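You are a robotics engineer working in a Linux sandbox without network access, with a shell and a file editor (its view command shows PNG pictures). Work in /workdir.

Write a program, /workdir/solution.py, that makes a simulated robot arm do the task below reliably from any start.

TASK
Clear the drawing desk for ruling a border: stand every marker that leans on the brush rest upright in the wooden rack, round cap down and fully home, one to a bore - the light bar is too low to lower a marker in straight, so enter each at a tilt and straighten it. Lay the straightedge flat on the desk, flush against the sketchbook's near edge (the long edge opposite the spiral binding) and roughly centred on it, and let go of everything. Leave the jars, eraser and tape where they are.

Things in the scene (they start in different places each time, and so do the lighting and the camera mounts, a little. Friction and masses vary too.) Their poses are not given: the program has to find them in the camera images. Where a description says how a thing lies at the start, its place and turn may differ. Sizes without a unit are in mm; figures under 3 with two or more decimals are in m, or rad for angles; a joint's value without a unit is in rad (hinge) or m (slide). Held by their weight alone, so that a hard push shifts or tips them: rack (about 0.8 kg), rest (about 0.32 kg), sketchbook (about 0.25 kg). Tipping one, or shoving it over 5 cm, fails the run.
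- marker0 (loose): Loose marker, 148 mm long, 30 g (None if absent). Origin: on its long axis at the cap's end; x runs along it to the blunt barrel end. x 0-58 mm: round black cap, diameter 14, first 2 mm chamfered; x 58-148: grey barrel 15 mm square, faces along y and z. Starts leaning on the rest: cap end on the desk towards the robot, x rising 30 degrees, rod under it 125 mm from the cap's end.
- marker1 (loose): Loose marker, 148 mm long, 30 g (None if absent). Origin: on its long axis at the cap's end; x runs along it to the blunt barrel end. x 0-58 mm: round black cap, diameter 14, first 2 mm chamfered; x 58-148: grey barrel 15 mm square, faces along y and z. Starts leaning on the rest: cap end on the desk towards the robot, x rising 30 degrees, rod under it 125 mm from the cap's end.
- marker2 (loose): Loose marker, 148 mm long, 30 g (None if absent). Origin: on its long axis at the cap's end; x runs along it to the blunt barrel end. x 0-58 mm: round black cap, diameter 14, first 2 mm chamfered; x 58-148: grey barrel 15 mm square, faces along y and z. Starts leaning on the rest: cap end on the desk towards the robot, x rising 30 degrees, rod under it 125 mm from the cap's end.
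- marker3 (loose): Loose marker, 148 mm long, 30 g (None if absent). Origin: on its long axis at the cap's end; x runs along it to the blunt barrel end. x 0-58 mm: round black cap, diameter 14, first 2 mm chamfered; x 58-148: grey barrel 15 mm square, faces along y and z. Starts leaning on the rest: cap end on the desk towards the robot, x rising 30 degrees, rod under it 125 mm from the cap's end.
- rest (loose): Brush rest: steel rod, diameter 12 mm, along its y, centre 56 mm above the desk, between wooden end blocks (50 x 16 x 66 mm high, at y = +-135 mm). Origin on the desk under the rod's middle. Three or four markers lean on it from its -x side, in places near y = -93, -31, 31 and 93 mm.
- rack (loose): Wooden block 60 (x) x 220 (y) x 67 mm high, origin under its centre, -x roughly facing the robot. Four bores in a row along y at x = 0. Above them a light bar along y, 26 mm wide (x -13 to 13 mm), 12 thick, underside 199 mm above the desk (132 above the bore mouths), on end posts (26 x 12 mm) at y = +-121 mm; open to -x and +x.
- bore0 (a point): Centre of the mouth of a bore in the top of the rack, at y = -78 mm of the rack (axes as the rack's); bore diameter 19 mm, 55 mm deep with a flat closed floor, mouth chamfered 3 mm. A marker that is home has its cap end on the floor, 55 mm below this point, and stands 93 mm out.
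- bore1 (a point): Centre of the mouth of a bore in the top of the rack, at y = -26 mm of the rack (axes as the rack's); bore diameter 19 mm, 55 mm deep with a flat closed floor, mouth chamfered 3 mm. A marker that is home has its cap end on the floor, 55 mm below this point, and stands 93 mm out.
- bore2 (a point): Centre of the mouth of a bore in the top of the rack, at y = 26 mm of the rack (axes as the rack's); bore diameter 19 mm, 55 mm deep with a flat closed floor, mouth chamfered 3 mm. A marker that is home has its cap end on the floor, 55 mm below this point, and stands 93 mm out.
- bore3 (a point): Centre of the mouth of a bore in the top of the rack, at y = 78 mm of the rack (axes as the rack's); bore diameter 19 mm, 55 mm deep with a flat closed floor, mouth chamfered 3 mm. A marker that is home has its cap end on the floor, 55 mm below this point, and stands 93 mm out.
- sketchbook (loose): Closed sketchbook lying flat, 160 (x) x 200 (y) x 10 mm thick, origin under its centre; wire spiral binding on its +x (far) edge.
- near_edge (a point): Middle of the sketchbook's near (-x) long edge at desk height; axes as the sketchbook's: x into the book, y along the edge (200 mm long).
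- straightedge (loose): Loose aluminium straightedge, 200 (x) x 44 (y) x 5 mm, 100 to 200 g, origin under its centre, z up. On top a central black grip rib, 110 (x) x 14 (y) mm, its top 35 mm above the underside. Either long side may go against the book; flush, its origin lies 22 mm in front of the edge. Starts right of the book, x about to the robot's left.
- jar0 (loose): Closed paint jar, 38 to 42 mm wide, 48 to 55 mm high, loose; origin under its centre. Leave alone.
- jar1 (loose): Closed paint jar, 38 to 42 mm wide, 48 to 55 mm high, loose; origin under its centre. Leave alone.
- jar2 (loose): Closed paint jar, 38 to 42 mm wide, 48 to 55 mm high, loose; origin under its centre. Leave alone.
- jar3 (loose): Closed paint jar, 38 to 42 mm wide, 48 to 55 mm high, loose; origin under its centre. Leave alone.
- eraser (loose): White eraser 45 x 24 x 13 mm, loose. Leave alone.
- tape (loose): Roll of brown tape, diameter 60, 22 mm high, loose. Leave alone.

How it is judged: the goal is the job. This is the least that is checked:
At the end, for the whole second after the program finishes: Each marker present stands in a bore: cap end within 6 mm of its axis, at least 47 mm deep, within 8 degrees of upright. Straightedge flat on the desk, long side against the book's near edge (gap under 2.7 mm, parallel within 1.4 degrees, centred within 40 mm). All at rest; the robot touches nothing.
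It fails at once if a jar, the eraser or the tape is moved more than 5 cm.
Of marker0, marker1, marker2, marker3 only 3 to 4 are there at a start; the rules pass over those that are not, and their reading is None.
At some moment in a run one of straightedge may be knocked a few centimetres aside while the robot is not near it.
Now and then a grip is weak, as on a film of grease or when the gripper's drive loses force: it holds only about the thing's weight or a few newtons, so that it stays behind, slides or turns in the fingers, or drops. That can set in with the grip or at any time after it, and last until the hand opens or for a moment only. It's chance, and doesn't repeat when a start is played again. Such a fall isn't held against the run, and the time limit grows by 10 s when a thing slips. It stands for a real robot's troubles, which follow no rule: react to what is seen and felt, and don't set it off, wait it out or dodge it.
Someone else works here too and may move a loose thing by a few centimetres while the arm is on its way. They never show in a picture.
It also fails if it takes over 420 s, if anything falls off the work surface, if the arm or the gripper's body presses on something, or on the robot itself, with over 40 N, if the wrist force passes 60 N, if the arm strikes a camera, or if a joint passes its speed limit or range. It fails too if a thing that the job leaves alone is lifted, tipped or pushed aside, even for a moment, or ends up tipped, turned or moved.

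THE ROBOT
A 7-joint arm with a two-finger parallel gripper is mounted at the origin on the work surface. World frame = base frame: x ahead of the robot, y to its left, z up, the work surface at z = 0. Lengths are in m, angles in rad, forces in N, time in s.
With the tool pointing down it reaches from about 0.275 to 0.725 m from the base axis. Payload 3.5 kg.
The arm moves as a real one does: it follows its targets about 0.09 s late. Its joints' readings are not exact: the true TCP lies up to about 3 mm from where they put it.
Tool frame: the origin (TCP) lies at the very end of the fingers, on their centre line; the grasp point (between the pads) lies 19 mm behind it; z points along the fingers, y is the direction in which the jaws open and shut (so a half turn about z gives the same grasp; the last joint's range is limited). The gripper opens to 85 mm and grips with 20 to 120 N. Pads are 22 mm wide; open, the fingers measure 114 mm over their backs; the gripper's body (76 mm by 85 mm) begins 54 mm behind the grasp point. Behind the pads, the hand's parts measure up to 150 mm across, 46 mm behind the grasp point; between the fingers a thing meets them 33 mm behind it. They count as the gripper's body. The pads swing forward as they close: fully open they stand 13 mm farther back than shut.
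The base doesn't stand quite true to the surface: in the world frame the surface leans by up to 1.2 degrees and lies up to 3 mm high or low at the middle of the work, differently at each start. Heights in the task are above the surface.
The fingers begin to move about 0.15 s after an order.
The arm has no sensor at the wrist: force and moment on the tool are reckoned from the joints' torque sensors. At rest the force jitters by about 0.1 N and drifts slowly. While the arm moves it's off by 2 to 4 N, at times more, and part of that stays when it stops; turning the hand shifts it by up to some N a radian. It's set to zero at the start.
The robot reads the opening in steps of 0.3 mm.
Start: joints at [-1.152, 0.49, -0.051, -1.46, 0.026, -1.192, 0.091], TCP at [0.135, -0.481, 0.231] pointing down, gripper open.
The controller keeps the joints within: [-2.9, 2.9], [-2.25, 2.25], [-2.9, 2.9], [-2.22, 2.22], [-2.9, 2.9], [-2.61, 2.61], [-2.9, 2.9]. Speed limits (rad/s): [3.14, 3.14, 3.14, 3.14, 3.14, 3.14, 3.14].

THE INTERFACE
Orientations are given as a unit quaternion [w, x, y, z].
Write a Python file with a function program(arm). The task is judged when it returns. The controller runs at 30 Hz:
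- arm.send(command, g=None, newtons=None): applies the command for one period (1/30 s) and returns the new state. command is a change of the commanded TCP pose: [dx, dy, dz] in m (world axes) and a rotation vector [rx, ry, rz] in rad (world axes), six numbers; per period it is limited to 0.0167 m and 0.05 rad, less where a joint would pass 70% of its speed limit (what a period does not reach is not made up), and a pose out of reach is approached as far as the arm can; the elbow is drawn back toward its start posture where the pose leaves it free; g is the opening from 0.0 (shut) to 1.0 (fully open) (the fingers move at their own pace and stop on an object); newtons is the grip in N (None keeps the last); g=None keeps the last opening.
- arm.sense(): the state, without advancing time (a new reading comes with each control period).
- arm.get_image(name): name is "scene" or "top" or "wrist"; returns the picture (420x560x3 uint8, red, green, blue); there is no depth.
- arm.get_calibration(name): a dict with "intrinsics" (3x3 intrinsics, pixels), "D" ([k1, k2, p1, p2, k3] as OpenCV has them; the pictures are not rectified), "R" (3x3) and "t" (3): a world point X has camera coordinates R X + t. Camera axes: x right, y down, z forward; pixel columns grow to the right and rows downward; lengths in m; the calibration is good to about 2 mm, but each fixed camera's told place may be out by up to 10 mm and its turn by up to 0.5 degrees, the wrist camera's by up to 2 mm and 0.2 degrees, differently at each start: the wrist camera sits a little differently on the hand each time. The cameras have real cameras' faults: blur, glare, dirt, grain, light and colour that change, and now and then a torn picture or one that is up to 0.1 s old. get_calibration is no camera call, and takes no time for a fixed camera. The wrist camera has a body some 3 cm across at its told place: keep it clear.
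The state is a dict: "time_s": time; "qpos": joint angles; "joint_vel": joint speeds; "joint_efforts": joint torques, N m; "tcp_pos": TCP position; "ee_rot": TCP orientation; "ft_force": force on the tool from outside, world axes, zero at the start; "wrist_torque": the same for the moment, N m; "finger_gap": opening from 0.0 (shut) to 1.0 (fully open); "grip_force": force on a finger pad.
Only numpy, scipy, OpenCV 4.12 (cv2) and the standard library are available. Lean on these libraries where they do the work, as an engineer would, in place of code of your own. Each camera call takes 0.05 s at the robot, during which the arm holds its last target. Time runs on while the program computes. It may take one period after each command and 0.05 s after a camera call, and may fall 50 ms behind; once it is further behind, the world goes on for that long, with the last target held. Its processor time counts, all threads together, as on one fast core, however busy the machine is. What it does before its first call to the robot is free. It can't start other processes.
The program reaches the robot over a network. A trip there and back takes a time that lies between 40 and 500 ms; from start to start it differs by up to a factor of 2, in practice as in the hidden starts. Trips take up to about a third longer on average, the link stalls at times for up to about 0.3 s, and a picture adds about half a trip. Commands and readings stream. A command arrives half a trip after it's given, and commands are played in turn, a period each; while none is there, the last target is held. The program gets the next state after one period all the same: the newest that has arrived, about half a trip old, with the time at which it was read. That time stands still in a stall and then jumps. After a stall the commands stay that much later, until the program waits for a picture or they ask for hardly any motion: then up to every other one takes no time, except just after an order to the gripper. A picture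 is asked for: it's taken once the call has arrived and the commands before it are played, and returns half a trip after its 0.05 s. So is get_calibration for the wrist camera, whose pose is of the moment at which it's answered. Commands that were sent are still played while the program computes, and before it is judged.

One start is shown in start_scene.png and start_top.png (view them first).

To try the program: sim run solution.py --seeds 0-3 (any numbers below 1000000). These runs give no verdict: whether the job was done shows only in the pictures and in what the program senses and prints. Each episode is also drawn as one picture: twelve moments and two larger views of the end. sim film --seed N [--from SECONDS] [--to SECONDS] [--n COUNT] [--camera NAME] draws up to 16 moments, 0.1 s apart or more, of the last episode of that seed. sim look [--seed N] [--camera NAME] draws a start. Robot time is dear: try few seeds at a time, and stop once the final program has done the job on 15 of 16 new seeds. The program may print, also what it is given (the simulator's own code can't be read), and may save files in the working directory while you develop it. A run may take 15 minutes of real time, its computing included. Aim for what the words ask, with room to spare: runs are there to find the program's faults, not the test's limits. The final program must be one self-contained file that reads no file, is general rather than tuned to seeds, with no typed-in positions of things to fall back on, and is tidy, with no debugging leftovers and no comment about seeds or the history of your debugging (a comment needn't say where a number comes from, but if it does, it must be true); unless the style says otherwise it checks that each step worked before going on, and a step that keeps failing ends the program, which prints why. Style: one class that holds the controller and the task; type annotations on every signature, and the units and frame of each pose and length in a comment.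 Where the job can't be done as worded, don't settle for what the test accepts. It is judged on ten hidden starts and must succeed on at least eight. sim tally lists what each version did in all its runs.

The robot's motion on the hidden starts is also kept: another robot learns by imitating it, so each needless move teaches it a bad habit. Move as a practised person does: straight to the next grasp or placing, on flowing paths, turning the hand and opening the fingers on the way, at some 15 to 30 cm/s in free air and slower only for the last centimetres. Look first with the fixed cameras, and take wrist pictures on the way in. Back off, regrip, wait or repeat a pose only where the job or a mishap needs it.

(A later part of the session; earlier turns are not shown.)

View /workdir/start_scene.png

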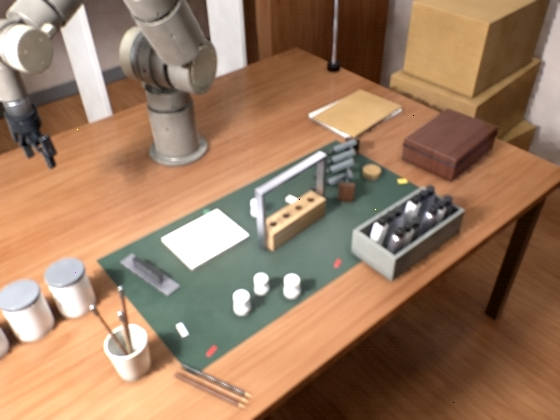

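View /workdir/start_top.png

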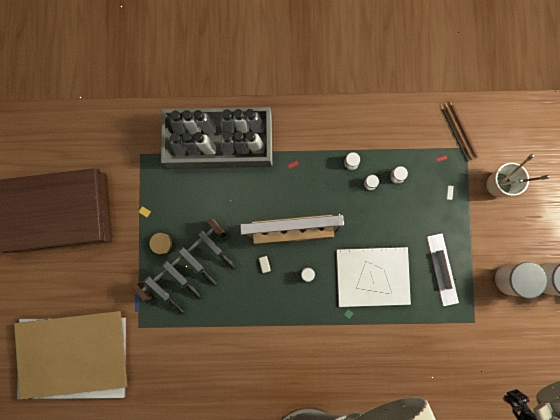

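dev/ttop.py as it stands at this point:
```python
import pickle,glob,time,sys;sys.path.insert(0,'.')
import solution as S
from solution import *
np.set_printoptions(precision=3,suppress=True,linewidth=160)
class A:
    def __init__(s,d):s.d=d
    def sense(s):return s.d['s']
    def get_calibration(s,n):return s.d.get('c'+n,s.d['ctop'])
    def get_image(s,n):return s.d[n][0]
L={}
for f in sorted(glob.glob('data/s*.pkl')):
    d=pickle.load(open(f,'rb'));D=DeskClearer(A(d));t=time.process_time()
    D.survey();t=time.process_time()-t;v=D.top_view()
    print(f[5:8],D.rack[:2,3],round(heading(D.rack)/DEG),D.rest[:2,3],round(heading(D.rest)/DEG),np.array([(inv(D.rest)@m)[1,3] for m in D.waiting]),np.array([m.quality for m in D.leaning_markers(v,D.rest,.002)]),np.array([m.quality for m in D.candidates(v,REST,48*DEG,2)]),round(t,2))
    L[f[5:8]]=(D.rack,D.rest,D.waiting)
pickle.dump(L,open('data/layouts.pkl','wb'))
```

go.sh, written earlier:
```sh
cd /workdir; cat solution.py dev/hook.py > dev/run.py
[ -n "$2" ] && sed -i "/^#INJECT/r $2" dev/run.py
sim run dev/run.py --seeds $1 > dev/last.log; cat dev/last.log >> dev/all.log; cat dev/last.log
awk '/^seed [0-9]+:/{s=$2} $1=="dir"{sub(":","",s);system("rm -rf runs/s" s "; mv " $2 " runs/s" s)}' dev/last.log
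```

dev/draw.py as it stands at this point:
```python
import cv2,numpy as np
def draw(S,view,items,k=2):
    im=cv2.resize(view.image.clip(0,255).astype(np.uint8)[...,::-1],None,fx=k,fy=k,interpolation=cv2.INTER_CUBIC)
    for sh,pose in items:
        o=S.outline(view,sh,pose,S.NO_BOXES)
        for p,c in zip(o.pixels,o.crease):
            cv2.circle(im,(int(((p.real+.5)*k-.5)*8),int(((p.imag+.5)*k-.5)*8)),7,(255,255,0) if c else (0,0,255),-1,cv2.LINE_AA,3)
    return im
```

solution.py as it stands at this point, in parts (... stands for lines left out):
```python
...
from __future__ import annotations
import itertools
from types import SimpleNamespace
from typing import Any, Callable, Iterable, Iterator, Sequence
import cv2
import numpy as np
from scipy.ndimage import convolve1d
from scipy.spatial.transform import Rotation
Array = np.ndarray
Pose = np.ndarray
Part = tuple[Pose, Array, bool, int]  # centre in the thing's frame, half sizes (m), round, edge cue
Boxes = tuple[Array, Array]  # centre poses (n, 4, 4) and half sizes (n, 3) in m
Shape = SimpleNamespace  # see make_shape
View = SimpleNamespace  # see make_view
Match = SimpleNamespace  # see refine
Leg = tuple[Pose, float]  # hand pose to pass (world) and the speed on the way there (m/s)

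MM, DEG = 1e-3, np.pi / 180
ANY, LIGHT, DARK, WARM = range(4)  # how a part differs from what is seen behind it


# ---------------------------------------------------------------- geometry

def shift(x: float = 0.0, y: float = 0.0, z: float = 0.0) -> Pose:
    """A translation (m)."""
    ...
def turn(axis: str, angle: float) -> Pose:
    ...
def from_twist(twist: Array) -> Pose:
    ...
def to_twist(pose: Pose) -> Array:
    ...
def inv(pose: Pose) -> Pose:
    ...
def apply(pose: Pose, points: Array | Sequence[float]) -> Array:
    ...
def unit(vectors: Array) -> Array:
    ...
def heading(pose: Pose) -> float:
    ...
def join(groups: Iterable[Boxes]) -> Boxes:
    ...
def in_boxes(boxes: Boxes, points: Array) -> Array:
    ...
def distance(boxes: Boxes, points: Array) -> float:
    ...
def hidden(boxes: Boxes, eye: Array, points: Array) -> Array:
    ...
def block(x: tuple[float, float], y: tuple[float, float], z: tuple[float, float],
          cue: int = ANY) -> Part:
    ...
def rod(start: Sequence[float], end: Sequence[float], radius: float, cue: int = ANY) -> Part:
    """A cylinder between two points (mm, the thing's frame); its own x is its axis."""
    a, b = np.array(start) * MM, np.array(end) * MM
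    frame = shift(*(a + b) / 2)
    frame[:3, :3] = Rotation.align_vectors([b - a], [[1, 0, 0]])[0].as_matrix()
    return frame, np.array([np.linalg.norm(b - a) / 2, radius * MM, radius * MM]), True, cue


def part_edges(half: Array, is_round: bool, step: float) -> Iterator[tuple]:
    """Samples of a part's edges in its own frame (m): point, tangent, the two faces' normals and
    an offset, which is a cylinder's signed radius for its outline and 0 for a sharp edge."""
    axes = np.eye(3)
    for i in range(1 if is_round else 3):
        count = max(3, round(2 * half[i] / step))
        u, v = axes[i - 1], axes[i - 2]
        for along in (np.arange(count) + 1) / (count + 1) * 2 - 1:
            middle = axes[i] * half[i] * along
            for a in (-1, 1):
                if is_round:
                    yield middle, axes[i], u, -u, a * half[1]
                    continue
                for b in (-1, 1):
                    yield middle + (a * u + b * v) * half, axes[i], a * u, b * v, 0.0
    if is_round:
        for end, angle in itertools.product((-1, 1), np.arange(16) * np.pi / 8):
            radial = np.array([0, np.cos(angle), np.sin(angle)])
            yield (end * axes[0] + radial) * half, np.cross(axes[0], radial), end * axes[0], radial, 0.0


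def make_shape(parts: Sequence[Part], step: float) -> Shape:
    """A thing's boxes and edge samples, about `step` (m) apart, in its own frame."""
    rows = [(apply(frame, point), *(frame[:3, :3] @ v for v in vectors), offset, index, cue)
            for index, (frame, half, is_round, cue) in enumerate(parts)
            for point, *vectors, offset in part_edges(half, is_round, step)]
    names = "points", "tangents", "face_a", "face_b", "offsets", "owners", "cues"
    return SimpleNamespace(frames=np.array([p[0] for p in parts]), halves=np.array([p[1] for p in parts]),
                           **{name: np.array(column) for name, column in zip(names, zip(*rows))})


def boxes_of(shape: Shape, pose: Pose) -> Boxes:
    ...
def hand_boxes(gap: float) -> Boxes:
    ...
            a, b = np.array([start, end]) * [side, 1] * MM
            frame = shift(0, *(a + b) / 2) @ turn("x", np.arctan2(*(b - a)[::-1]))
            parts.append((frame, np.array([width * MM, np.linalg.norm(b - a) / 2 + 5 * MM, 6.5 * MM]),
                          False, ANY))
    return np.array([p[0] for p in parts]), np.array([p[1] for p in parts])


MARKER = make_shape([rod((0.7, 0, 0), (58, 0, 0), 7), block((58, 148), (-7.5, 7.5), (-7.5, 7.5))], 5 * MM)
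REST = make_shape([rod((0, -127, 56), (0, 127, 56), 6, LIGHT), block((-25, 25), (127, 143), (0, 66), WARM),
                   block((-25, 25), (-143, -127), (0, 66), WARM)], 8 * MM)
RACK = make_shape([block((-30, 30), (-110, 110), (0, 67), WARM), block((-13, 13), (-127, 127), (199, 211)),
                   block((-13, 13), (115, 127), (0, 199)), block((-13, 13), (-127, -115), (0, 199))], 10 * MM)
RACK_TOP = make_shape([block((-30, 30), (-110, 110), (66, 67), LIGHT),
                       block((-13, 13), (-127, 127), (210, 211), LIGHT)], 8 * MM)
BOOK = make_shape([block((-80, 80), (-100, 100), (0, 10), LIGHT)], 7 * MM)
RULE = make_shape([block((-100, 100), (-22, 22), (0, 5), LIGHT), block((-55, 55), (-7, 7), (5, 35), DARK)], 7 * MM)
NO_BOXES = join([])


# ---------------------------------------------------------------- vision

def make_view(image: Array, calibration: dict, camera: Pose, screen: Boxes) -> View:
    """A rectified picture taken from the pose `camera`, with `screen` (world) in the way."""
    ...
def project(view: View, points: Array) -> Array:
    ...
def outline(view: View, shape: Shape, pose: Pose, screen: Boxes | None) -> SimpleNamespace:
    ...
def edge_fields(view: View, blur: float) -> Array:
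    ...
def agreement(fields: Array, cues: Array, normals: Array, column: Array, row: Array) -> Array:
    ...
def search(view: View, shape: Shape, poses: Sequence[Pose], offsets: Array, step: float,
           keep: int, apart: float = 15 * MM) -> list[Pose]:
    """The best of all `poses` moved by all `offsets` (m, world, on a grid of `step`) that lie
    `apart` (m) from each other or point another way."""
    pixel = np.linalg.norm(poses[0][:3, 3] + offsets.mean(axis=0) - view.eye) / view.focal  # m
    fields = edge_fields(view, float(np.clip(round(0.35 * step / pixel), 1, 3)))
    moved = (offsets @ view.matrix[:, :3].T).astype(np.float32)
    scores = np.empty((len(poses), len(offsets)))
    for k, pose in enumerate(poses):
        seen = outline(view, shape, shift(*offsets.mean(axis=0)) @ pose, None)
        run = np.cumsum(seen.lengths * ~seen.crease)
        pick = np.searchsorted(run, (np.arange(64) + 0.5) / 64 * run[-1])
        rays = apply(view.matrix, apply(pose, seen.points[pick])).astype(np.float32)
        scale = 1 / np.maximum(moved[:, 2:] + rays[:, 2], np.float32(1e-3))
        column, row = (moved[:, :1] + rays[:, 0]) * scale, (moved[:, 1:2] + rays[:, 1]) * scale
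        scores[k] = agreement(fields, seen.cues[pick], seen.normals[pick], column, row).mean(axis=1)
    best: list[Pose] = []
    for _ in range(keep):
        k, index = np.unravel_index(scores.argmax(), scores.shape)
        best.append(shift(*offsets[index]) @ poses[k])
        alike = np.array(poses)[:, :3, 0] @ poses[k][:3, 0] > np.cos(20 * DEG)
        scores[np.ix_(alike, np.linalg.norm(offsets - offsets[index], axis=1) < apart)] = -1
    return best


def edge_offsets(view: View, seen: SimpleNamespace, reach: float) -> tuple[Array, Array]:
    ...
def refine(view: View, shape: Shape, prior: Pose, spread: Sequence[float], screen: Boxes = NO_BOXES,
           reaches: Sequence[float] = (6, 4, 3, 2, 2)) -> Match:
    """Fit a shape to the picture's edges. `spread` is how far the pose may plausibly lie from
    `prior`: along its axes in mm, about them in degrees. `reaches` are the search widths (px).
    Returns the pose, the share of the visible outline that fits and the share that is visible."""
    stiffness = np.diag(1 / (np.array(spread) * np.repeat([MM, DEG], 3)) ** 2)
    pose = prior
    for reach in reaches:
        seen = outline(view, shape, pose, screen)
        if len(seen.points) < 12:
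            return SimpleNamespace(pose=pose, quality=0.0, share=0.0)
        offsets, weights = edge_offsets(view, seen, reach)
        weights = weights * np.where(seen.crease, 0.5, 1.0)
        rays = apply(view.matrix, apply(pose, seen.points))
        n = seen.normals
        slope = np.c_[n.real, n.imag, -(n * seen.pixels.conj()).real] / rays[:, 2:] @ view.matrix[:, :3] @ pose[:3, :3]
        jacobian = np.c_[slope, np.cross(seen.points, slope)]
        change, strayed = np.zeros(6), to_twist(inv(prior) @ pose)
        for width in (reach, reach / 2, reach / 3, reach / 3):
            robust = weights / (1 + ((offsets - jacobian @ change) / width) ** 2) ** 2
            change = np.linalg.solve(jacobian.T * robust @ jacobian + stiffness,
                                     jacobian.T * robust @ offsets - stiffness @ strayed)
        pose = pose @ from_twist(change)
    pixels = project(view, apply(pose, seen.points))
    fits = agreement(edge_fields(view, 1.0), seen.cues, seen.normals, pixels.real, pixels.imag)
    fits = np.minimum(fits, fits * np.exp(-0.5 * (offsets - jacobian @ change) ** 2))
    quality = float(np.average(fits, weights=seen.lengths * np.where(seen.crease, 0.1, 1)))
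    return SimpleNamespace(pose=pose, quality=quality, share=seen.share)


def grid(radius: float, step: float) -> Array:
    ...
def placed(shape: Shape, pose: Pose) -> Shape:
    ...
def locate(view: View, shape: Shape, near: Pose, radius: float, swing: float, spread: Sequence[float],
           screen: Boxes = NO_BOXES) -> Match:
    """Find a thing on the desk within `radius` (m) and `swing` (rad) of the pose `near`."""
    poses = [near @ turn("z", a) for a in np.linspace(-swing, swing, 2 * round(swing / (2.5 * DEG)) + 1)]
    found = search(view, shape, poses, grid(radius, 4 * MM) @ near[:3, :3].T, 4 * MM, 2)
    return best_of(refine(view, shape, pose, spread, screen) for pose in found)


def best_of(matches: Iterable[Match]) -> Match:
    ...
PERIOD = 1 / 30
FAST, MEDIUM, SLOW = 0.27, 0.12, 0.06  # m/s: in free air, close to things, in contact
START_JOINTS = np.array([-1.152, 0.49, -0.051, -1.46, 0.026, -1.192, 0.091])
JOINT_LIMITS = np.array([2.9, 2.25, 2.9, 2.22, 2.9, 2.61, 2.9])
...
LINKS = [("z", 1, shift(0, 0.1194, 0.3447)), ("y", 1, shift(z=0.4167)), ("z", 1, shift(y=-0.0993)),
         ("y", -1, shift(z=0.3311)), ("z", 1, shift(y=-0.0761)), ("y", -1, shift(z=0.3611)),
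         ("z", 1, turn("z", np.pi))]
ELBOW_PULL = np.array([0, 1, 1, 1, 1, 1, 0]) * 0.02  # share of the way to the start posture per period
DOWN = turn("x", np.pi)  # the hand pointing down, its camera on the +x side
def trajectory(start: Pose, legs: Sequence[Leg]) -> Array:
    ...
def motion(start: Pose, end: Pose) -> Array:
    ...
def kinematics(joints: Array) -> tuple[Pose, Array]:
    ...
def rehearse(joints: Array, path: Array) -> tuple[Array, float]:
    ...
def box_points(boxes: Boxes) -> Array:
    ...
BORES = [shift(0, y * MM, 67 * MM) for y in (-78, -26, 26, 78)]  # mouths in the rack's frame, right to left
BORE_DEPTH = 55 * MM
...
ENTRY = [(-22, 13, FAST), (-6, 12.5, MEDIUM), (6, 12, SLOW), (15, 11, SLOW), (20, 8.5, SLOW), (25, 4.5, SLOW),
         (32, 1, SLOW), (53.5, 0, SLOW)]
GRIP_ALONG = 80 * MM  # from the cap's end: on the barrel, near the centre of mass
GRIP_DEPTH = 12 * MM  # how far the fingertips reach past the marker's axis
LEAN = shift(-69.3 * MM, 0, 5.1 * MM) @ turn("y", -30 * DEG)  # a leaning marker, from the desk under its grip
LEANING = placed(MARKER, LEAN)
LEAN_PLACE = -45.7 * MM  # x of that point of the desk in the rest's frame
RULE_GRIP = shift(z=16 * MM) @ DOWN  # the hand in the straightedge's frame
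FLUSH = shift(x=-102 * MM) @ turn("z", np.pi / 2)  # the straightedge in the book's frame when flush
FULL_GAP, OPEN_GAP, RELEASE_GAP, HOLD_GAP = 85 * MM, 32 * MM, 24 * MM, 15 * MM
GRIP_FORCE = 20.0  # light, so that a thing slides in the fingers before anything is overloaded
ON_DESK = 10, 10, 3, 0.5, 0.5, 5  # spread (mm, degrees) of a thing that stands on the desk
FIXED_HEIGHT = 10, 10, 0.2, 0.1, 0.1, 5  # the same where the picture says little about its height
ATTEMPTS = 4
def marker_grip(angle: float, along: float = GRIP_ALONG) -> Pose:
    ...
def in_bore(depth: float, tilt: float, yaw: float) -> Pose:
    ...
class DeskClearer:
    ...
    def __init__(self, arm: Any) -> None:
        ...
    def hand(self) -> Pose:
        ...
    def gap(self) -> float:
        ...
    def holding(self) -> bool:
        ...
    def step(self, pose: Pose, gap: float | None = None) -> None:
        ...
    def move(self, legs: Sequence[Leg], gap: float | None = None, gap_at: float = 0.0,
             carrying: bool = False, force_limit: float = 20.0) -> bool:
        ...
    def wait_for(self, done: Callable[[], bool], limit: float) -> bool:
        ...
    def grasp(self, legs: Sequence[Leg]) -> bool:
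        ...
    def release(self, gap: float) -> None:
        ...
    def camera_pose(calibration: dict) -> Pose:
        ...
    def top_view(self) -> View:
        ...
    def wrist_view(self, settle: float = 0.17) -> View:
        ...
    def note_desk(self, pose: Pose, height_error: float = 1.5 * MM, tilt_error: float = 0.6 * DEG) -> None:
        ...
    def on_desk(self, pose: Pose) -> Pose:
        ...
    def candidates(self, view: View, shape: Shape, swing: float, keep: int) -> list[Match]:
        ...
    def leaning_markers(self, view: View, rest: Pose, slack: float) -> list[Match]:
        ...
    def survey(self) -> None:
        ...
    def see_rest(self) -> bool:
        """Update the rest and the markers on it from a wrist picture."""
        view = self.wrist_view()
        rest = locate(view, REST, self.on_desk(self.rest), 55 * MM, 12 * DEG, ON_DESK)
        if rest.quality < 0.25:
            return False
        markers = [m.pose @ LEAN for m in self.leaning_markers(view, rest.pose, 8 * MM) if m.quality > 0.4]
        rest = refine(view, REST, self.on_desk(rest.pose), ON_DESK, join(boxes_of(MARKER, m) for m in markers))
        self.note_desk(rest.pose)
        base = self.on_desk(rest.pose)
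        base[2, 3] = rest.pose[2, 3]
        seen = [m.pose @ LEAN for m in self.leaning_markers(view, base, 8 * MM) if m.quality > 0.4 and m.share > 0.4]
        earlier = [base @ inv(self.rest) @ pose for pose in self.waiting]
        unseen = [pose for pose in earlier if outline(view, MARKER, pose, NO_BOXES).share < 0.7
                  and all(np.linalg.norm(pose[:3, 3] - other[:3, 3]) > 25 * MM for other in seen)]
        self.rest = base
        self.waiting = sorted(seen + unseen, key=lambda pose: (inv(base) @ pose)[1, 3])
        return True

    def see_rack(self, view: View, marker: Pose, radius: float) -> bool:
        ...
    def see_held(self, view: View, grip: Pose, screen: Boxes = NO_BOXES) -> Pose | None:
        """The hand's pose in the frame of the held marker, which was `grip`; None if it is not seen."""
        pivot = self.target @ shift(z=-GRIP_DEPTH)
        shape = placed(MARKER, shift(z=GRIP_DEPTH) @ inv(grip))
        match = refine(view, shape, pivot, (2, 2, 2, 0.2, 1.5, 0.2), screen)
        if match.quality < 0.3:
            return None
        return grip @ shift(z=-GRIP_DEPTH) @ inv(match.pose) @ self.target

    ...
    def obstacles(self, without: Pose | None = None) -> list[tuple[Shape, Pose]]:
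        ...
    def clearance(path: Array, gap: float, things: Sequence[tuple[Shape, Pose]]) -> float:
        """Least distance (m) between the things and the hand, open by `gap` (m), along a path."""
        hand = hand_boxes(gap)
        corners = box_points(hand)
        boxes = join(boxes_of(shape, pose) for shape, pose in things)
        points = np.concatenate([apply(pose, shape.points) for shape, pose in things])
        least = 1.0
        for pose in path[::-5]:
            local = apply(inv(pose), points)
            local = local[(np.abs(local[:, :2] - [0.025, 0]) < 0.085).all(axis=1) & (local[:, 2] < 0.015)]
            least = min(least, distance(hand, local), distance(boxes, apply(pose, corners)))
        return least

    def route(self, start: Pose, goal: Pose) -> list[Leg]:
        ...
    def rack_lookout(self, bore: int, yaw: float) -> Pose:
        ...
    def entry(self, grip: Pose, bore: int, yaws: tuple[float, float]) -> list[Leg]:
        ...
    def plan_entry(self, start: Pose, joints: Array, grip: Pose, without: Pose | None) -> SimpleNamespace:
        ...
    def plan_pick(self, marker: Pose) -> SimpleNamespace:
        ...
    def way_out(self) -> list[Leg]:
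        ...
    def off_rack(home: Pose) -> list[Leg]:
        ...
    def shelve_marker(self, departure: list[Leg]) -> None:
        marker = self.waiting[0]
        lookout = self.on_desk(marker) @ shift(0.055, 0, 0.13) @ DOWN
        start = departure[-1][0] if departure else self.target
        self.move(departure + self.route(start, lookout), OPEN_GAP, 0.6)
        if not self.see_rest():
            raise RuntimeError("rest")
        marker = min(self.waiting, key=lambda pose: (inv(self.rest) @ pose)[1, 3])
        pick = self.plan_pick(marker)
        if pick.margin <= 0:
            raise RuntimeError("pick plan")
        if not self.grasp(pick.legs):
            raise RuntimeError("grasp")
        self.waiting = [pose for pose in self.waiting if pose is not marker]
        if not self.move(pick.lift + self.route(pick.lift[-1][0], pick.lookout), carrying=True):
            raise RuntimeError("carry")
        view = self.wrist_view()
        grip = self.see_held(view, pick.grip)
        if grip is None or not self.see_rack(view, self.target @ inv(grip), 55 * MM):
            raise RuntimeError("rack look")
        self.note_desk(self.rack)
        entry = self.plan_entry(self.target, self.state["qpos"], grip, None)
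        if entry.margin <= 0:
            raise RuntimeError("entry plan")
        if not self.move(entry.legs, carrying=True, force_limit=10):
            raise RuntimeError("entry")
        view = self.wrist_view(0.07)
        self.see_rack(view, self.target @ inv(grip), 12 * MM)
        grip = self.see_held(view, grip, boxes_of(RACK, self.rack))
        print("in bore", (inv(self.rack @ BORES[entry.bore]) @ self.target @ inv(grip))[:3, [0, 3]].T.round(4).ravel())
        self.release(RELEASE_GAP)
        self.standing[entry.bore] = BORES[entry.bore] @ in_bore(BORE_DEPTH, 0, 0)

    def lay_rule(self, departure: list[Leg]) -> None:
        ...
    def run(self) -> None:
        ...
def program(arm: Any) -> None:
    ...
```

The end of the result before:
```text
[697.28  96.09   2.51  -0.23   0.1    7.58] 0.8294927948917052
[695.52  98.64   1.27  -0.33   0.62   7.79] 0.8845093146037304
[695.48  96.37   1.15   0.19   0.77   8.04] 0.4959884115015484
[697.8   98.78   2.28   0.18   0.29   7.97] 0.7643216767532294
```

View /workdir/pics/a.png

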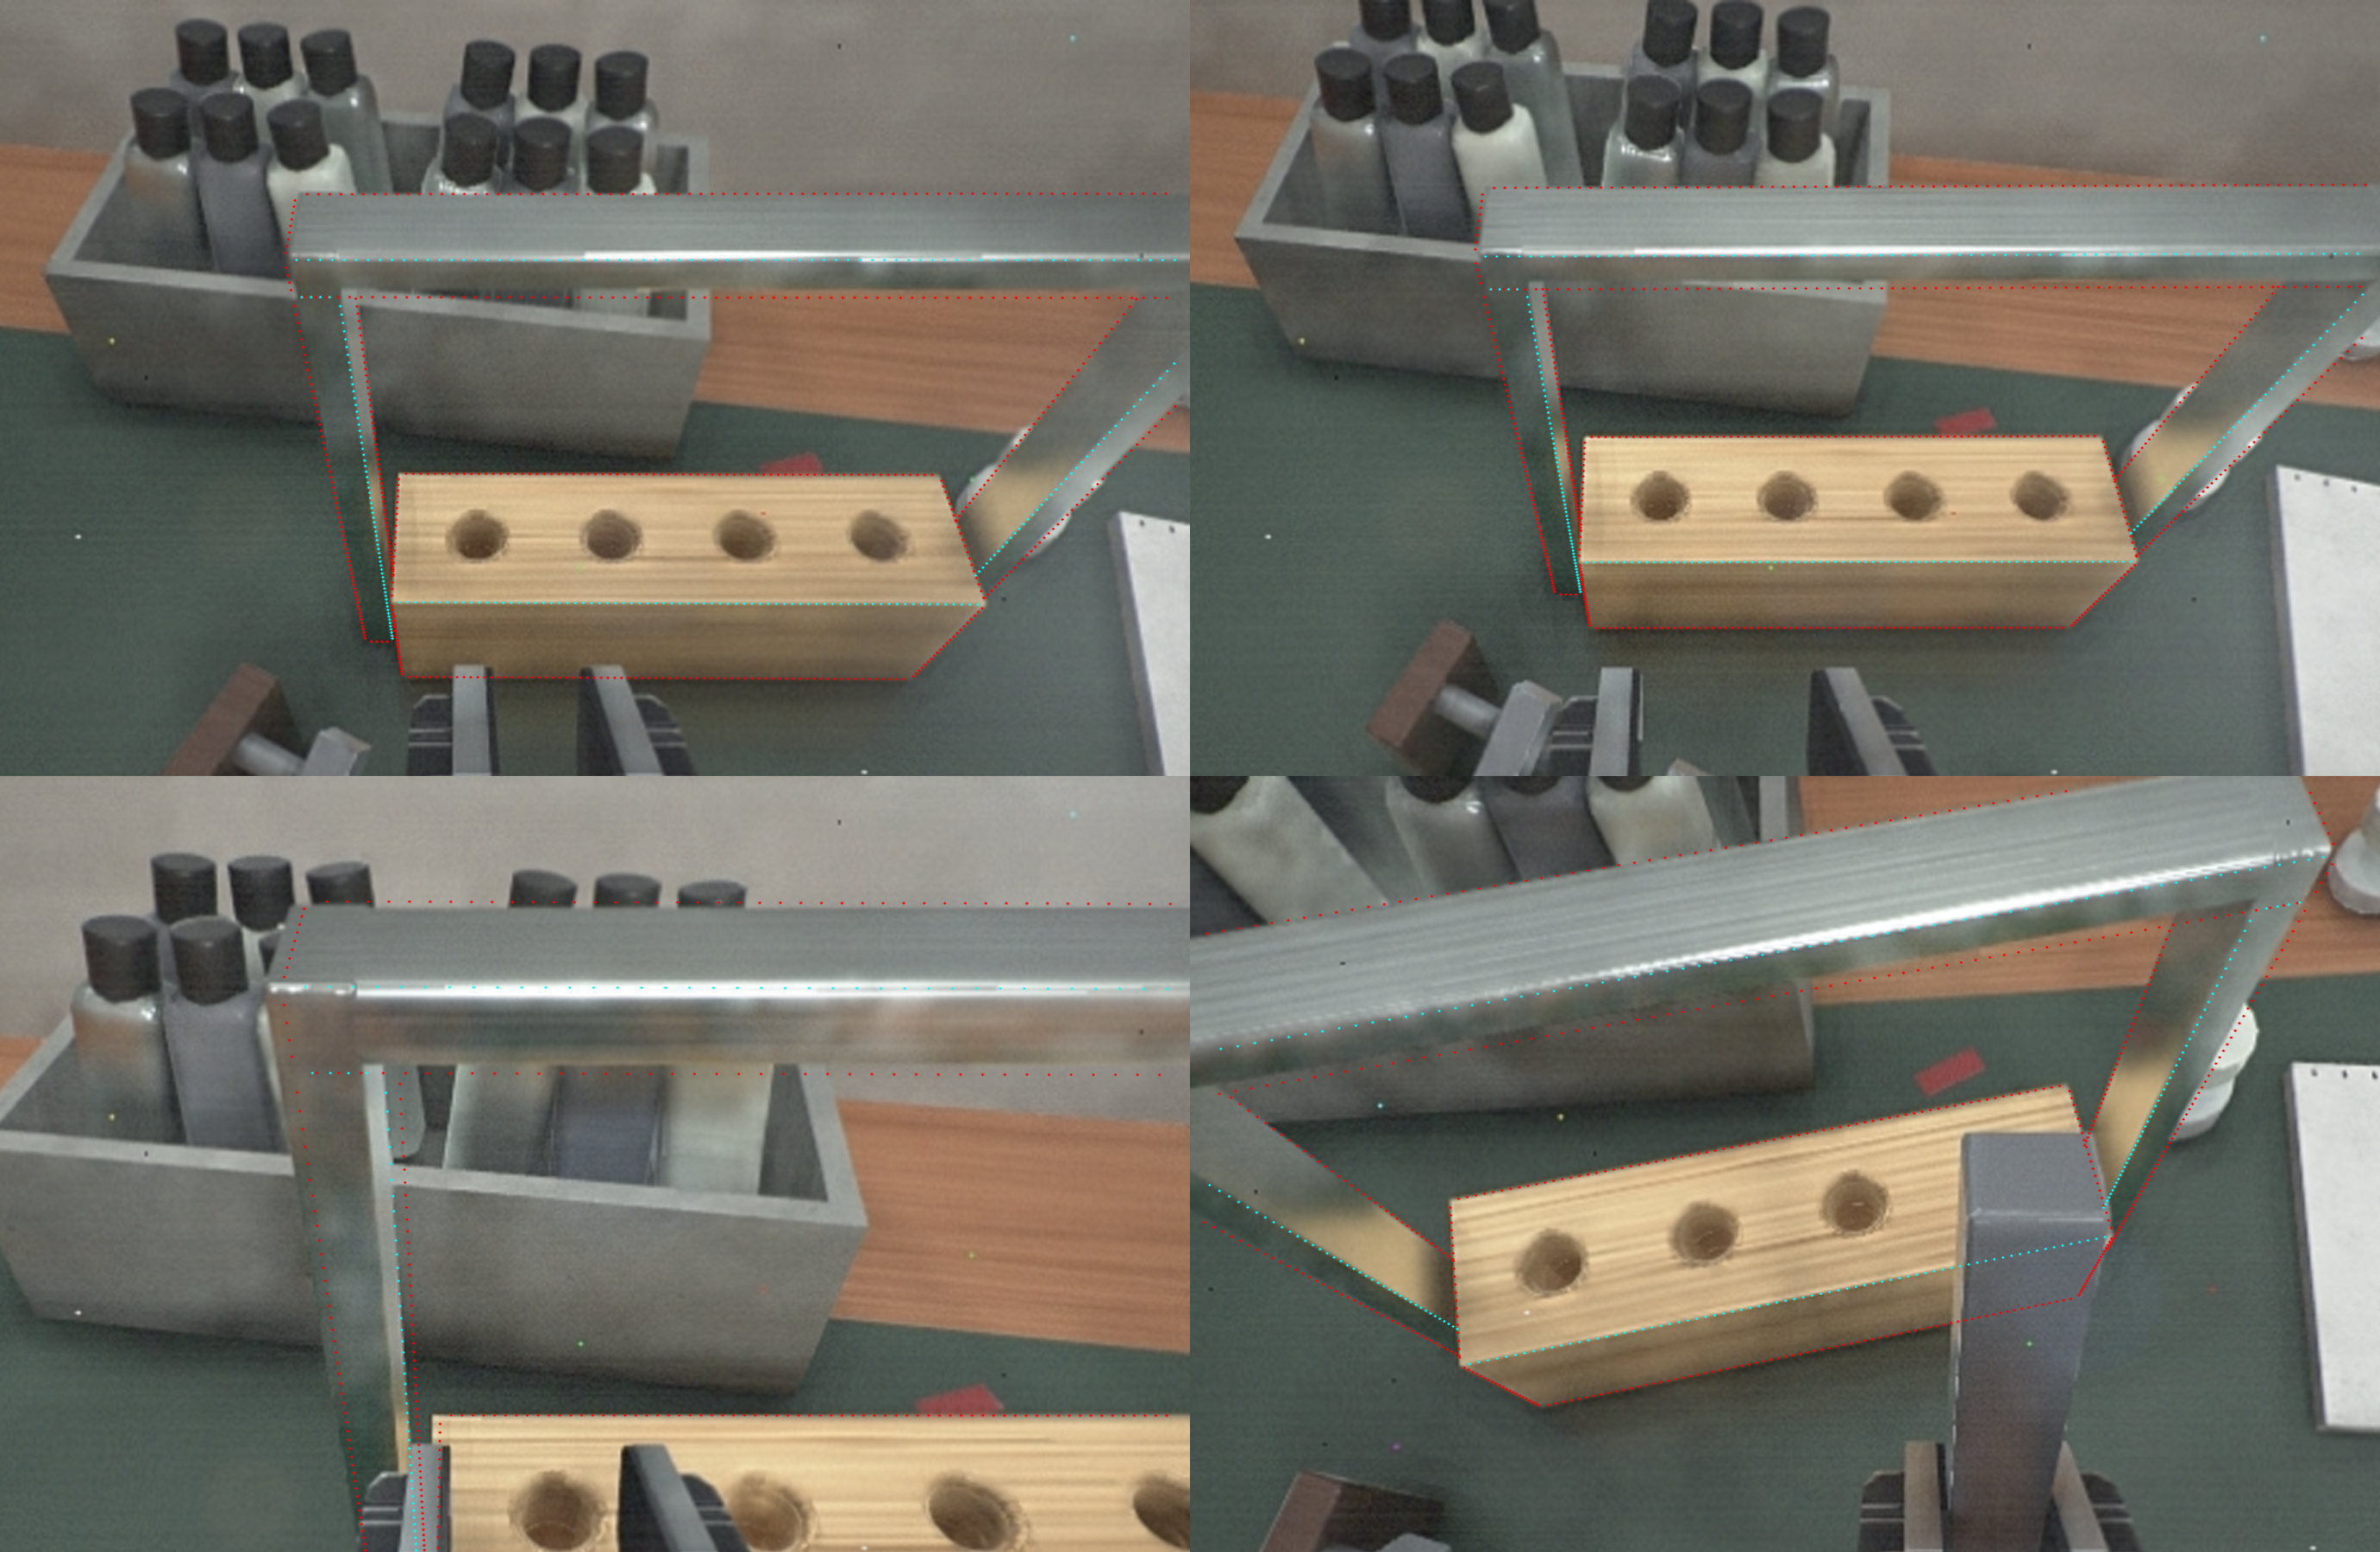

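```bash
cd /workdir; python3 - <<'E'
import re
s=open('solution.py').read()
def rep(a,b):
    global s
    assert s.count(a)==1,(s.count(a),a);s=s.replace(a,b)
def fn(name,new):
    global s
    m=re.search(r'^def '+name+r'\(.*?(?=^\S(?<!\)))',s[s.index('def '+name+'('):].replace('def ','def ',1),re.S|re.M) 
    i=s.index('def '+name+'(');j=s.index('\n\n\n',i);s=s[:i]+new.strip('\n')+s[j:]
rep("ANY, LIGHT, DARK, WARM = range(4)  # how a part differs from what is seen behind it","ANY, LIGHT, DARK, WARM, VAGUE = range(5)  # how a part differs from what is seen behind it")
fn('part_edges','''
def part_edges(half: Array, is_round: bool) -> Iterator[tuple]:
    """Samples of a part's edges in its own frame (m): point, tangent (as long as the sample), the two
    faces' normals and an offset: a cylinder's signed radius on its sides, 0 on a sharp edge."""
    axes = np.eye(3)
    for i in range(1 if is_round else 3):
        count = int(np.clip(half[i] / MM, 6, 40))
        u, v, tangent = axes[i - 1], axes[i - 2], axes[i] * 2 * half[i] / count
        for along, a in itertools.product((np.arange(count) + 1) / (count + 1) * 2 - 1, (-1, 1)):
            middle = axes[i] * half[i] * along
            if is_round:
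                yield middle, tangent, u, -u, a * half[1]
            else:
                for b in (-1, 1):
                    yield middle + (a * u + b * v) * half, tangent, a * u, b * v, 0.0
    if is_round:
        for end, angle in itertools.product((-axes[0], axes[0]), np.arange(16) * np.pi / 8):
            radial = np.array([0, np.cos(angle), np.sin(angle)])
            yield (end + radial) * half, np.cross(end, radial) * half[1] * np.pi / 8, end, radial, 0.0
''')
rep("def make_shape(parts: Sequence[Part], step: float)","def make_shape(parts: Sequence[Part])")
rep("edge samples, about `step` (m) apart, in its own frame.","edge samples in its own frame (m).")
rep("part_edges(half, is_round, step)]","part_edges(half, is_round)]")
i=s.index("MARKER = make_shape");j=s.index("NO_BOXES =")
s=s[:i]+'''# The barrel's corners are rounded and it begins with a dark collar; the light bar's edges are rounded too.
MARKER = make_shape([rod((0.7, 0, 0), (58, 0, 0), 7), block((58, 64), (-7.4, 7.4), (-7.4, 7.4)),
                     block((64, 147.9), (-7.4, 7.4), (-7.4, 7.4))])
REST = make_shape([rod((0, -127, 56), (0, 127, 56), 6, LIGHT), block((-25, 25), (127, 143), (0, 66), WARM),
                   block((-25, 25), (-143, -127), (0, 66), WARM)])
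RACK = make_shape([block((-30, 30), (-110, 110), (0, 67), WARM), block((-13, 13), (-127, 127), (199, 211), VAGUE),
                   block((-13, 13), (115, 127), (0, 199)), block((-13, 13), (-127, -115), (0, 199))])
RACK_TOP = make_shape([block((-30, 30), (-110, 110), (66, 67), LIGHT),
                       block((-13, 13), (-127, 127), (210, 211), LIGHT)])
BOOK = make_shape([block((-80, 80), (-100, 100), (0, 10), LIGHT)])
RULE = make_shape([block((-100, 100), (-22, 22), (0, 5), LIGHT), block((-55, 55), (-7, 7), (5, 35), DARK)])
'''+s[j:]
fn('outline','''
def outline(view: View, shape: Shape, pose: Pose, screen: Boxes | None, count: int = 240) -> SimpleNamespace:
    """`count` samples of the edges that face the camera: points (m, the thing's frame), pixels, outward
    normals in the picture and cues. Given a screen (world), only of what is in plain sight."""
    eye = apply(inv(pose), view.eye)
    sight = eye - shape.points
    front_a, front_b = (sight * shape.face_a).sum(1) > 0, (sight * shape.face_b).sum(1) > 0
    index = np.flatnonzero((front_a | front_b) & (shape.cues != VAGUE))
    crease, tangents = (front_a & front_b)[index], shape.tangents[index]
    across = unit(np.cross(tangents, sight[index])) * shape.offsets[index, None]
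    points = shape.points[index] + across
    pixels = project(view, apply(pose, points))
    normals = 1j * (project(view, apply(pose, points + tangents)) - pixels) + 1e-9
    outward = project(view, apply(pose, points + MM * unit((shape.face_a + shape.face_b)[index] + across))) - pixels
    weights = np.abs(normals) * np.where(crease, 0.4, 1)
    normals *= np.where((normals * outward.conj()).real < 0, -1, 1) / np.abs(normals)
    own = hidden((shape.frames, shape.halves), eye, points)
    own[shape.owners[index], np.arange(len(index))] = False
    weights[own.any(axis=0)] = 0
    total = weights.sum()
    if screen is not None:
        rows, columns = view.image.shape[:2]
        weights *= (pixels.real > 5) & (pixels.real < columns - 6) & (pixels.imag > 5) & (pixels.imag < rows - 6)
        weights[hidden(join([view.screen, screen]), view.eye, apply(pose, points)).any(axis=0)] = 0
    share = weights.sum() / total
    ends = (normals ** 2 * np.sum(weights * normals ** 2).conj()).real < 0  # across the prevailing direction
    weights[ends] *= np.clip(0.4 * weights[~ends].sum() / (weights[ends].sum() + 1e-9), 1, 4)
    run = np.cumsum(weights)
    pick = np.searchsorted(run, (np.arange(count) + 0.5) / count * run[-1])
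    return SimpleNamespace(points=points[pick], pixels=pixels[pick], normals=normals[pick], share=share,
                           cues=np.where(crease, ANY, shape.cues[index])[pick])
''')
rep('''        seen = outline(view, shape, shift(*offsets.mean(axis=0)) @ pose, None)
        run = np.cumsum(seen.lengths * ~seen.crease)
        pick = np.searchsorted(run, (np.arange(64) + 0.5) / 64 * run[-1])
        rays = apply(view.matrix, apply(pose, seen.points[pick]))''','''        seen = outline(view, shape, shift(*offsets.mean(axis=0)) @ pose, screen, 80)
        rays = apply(view.matrix, apply(pose, seen.points))''')
rep("seen.cues[pick], seen.normals[pick], column","seen.cues, seen.normals, column")
rep("keep: int, apart: float = 15 * MM)","keep: int, screen: Boxes | None = None, apart: float = 15 * MM)")
rep("if len(seen.points) < 12:","if seen.share < 0.05:")
rep("        weights = weights * np.where(seen.crease, 0.5, 1.0)\n","        weights *= min(1.0, len(np.unique(np.round(seen.pixels / 6))) / len(weights))  # neighbours err alike\n")
rep('''    quality = float(np.average(fits, weights=seen.lengths * np.where(seen.crease, 0.1, 1)))
    return SimpleNamespace(pose=pose, quality=quality,''','''    return SimpleNamespace(pose=pose, quality=float(fits.mean()),''')
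rep("4 * MM, 2)\n    return best_of","4 * MM, 2, screen)\n    return best_of")
rep("apply(pose, shape.points) for shape, pose in things","apply(pose, shape.points[::3]) for shape, pose in things")
s=s.replace("self.leaning_markers(view, rest.pose, 8 * MM)","self.leaning_markers(view, rest.pose, 2 * MM)").replace("self.leaning_markers(view, base, 8 * MM)","self.leaning_markers(view, base, 2 * MM)")
rep("(2, 2, 2, 0.2, 1.5, 0.2), screen)","(0.7, 2, 0.7, 0.2, 0.4, 0.2), screen, (8, 5, 3, 2))")
rep('''        self.see_rack(view, self.target @ inv(grip), 12 * MM)
        grip = self.see_held(view, grip, boxes_of(RACK, self.rack))
        print("in bore", (inv(self.rack @ BORES[entry.bore]) @ self.target @ inv(grip))[:3, [0, 3]].T.round(4).ravel())
''','''        m = refine(view, RACK, self.rack, (4, 4, 1, 0.5, 0.5, 1), boxes_of(MARKER, self.target @ inv(grip)), (10, 6, 4, 2))
        print("close", (to_twist(inv(self.rack) @ m.pose) / np.repeat([MM, DEG], 3)).round(1), m.quality)
        grip = self.see_held(view, grip, boxes_of(RACK, self.rack))
''')
open('solution.py','w').write(s)
E
sed -i 's/for p,c in zip(o.pixels,o.crease)/for p,c in zip(o.pixels,o.cues==0)/' dev/draw.py
export OMP_NUM_THREADS=1 OPENBLAS_NUM_THREADS=1; python3 dev/ttop.py; bash dev/go.sh 1
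```

```text
s00 [0.681 0.117] 0 [0.508 0.363] 19 [-0.086 -0.035  0.092] [0.562 0.528 0.467 0.099 0.045] [0.344 0.329 0.363 0.215 0.364 0.19 ] 0.77
s01 [0.689 0.115] 8 [0.541 0.141] -20 [-0.097 -0.026  0.03   0.091] [0.56  0.541 0.53  0.518 0.01 ] [0.212 0.102 0.674 0.334 0.287 0.292] 0.59
s02 [0.702 0.083] 0 [0.597 0.119] -14 [-0.088 -0.029  0.034  0.094] [0.536 0.495 0.47  0.384 0.043] [0.376 0.291 0.502 0.218 0.304 0.237] 0.61
s03 [0.686 0.124] 5 [0.577 0.119] 12 [-0.096 -0.029  0.034] [ 0.597  0.517  0.496  0.111 -0.042] [0.104 0.383 0.596 0.252 0.322 0.297] 0.59
s04 [0.706 0.022] 0 [0.598 0.107] -28 [-0.027  0.037  0.098] [ 0.534  0.51   0.495  0.057 -0.067] [0.24  0.114 0.542 0.255 0.114 0.342] 0.59
s05 [0.655 0.042] 2 [0.562 0.108] -15 [-0.085 -0.024  0.031  0.091] [0.576 0.572 0.546 0.525 0.083] [0.359 0.34  0.63  0.36  0.192 0.366] 0.58
s06 [0.601 0.01 ] 4 [0.633 0.322] 20 [-0.097 -0.024  0.029] [ 0.497  0.465  0.452  0.006 -0.043] [0.174 0.201 0.199 0.265 0.465 0.23 ] 0.6
s07 [0.69  0.064] 2 [0.588 0.263] -9 [-0.093 -0.031  0.034] [0.562 0.553 0.546 0.029 0.015] [0.257 0.247 0.565 0.175 0.39  0.352] 0.69
s08 [0.609 0.142] 7 [0.466 0.298] 21 [-0.093 -0.034  0.033  0.09 ] [0.531 0.515 0.507 0.484 0.05 ] [0.674 0.19  0.388 0.357 0.381 0.36 ] 0.68
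s09 [0.711 0.077] 6 [0.482 0.288] -5 [-0.025  0.034  0.098] [ 0.444  0.39   0.359  0.026 -0.006] [0.3   0.288 0.624 0.343 0.315 0.164] 0.66
s10 [0.632 0.095] 1 [0.54  0.105] -2 [-0.027  0.035  0.1  ] [0.575 0.55  0.522 0.061 0.059] [0.303 0.047 0.661 0.363 0.312 0.163] 0.67
s11 [0.676 0.04 ] 1 [0.535 0.25 ] 16 [-0.089 -0.032  0.091] [0.461 0.451 0.419 0.114 0.051] [0.133 0.167 0.635 0.292 0.278 0.223] 0.62
s12 [0.601 0.224] 1 [0.448 0.309] 29 [-0.084 -0.03   0.033  0.098] [ 0.461  0.46   0.405  0.326 -0.016] [0.647 0.379 0.282 0.365 0.173 0.206] 0.65
s13 [0.658 0.131] 2 [0.527 0.18 ] 4 [-0.085 -0.032  0.027  0.099] [0.462 0.423 0.411 0.338 0.06 ] [0.38  0.375 0.615 0.403 0.299 0.315] 0.68
s14 [0.65 0.01] 8 [0.51  0.179] -8 [-0.028  0.033  0.098] [0.524 0.468 0.458 0.062 0.045] [0.262 0.116 0.697 0.356 0.177 0.274] 0.72
s15 [0.674 0.099] 0 [0.538 0.251] -11 [-0.085 -0.024  0.03   0.101] [0.548 0.498 0.486 0.454 0.042] [0.383 0.368 0.703 0.333 0.329 0.334] 0.67
s16 [0.701 0.056] 4 [0.578 0.351] 18 [-0.097 -0.023  0.09 ] [0.431 0.419 0.351 0.05  0.027] [0.26  0.245 0.368 0.171 0.206 0.284] 0.71
s17 [0.684 0.121] 3 [0.556 0.232] 15 [-0.023  0.034  0.094] [ 0.567  0.534  0.529  0.046 -0.028] [0.14  0.087 0.631 0.374 0.242 0.137] 0.65
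seed 1: ran (45.43 s, 2.29 s of it while the program computed)
  peaks (forces smoothed over 0.04 s; joint_speed as a share of its limit): {'wrist_N': 6.68, 'joint_speed': 0.67}
  printed:
    dir /workdir/runs/40530
       4.7 v2 pick a 60 m 2.1 waiting 4
       8.6 v3 held [0.9 1.6 0.5 0.  0.2 0.1] 0.62
       8.6 v3 rack True [  6.8 -16.9   2.   -0.    0.4  -0. ] [0.76 0.42]
    close [-1.7 -2.8 -0.5  0.1  0.4  0.2] 0.7404906735224913
      11.7 v4 held [ 0.1 -0.  -0.1  0.  -0.1  0.1] 0.63
      14.6 v5 pick a 60 m 1.8 waiting 3
      18.6 v6 held [ 1.   1.9  0.6  0.  -0.1  0. ] 0.63
      18.6 v6 rack True [-1.  -0.6 -0.8 -0.   0.3  0. ] [0.73 0.36]
    close [-1.7 -1.3  0.4 -0.  -0.3 -0. ] 0.7678317529278422
      21.7 v7 held [-0.3 -0.   0.2  0.  -0.1  0.1] 0.6
      24.6 v8 pick a 60 m 2.7 waiting 1
      28.6 v9 held [ 0.7  1.8  0.2  0.1 -0.1  0.2] 0.65
      28.6 v9 rack True [-0.   0.2 -0.  -0.  -0.   0. ] [0.76 0.46]
    close [-0.7 -0.3 -0.6 -0.3 -0.1 -0.2] 0.7155997034247387
      31.7 v10 held [-0.3 -0.   0.4 -0.  -0.1  0.1] 0.65
      40.2 v12 move True dF [ 4.4  6.6 13.2] gap 13.2
    rule grip [ 0.002  0.002 -0.001  0.002  0.005 -0.001]
    True
    flush [ 0.001 -0.001 -0.    -0.001 -0.    -0.001]
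      44.0 v14 DONE
seed 1 drawn, picture: /workdir/pics/film_23_1.png
1 run
```

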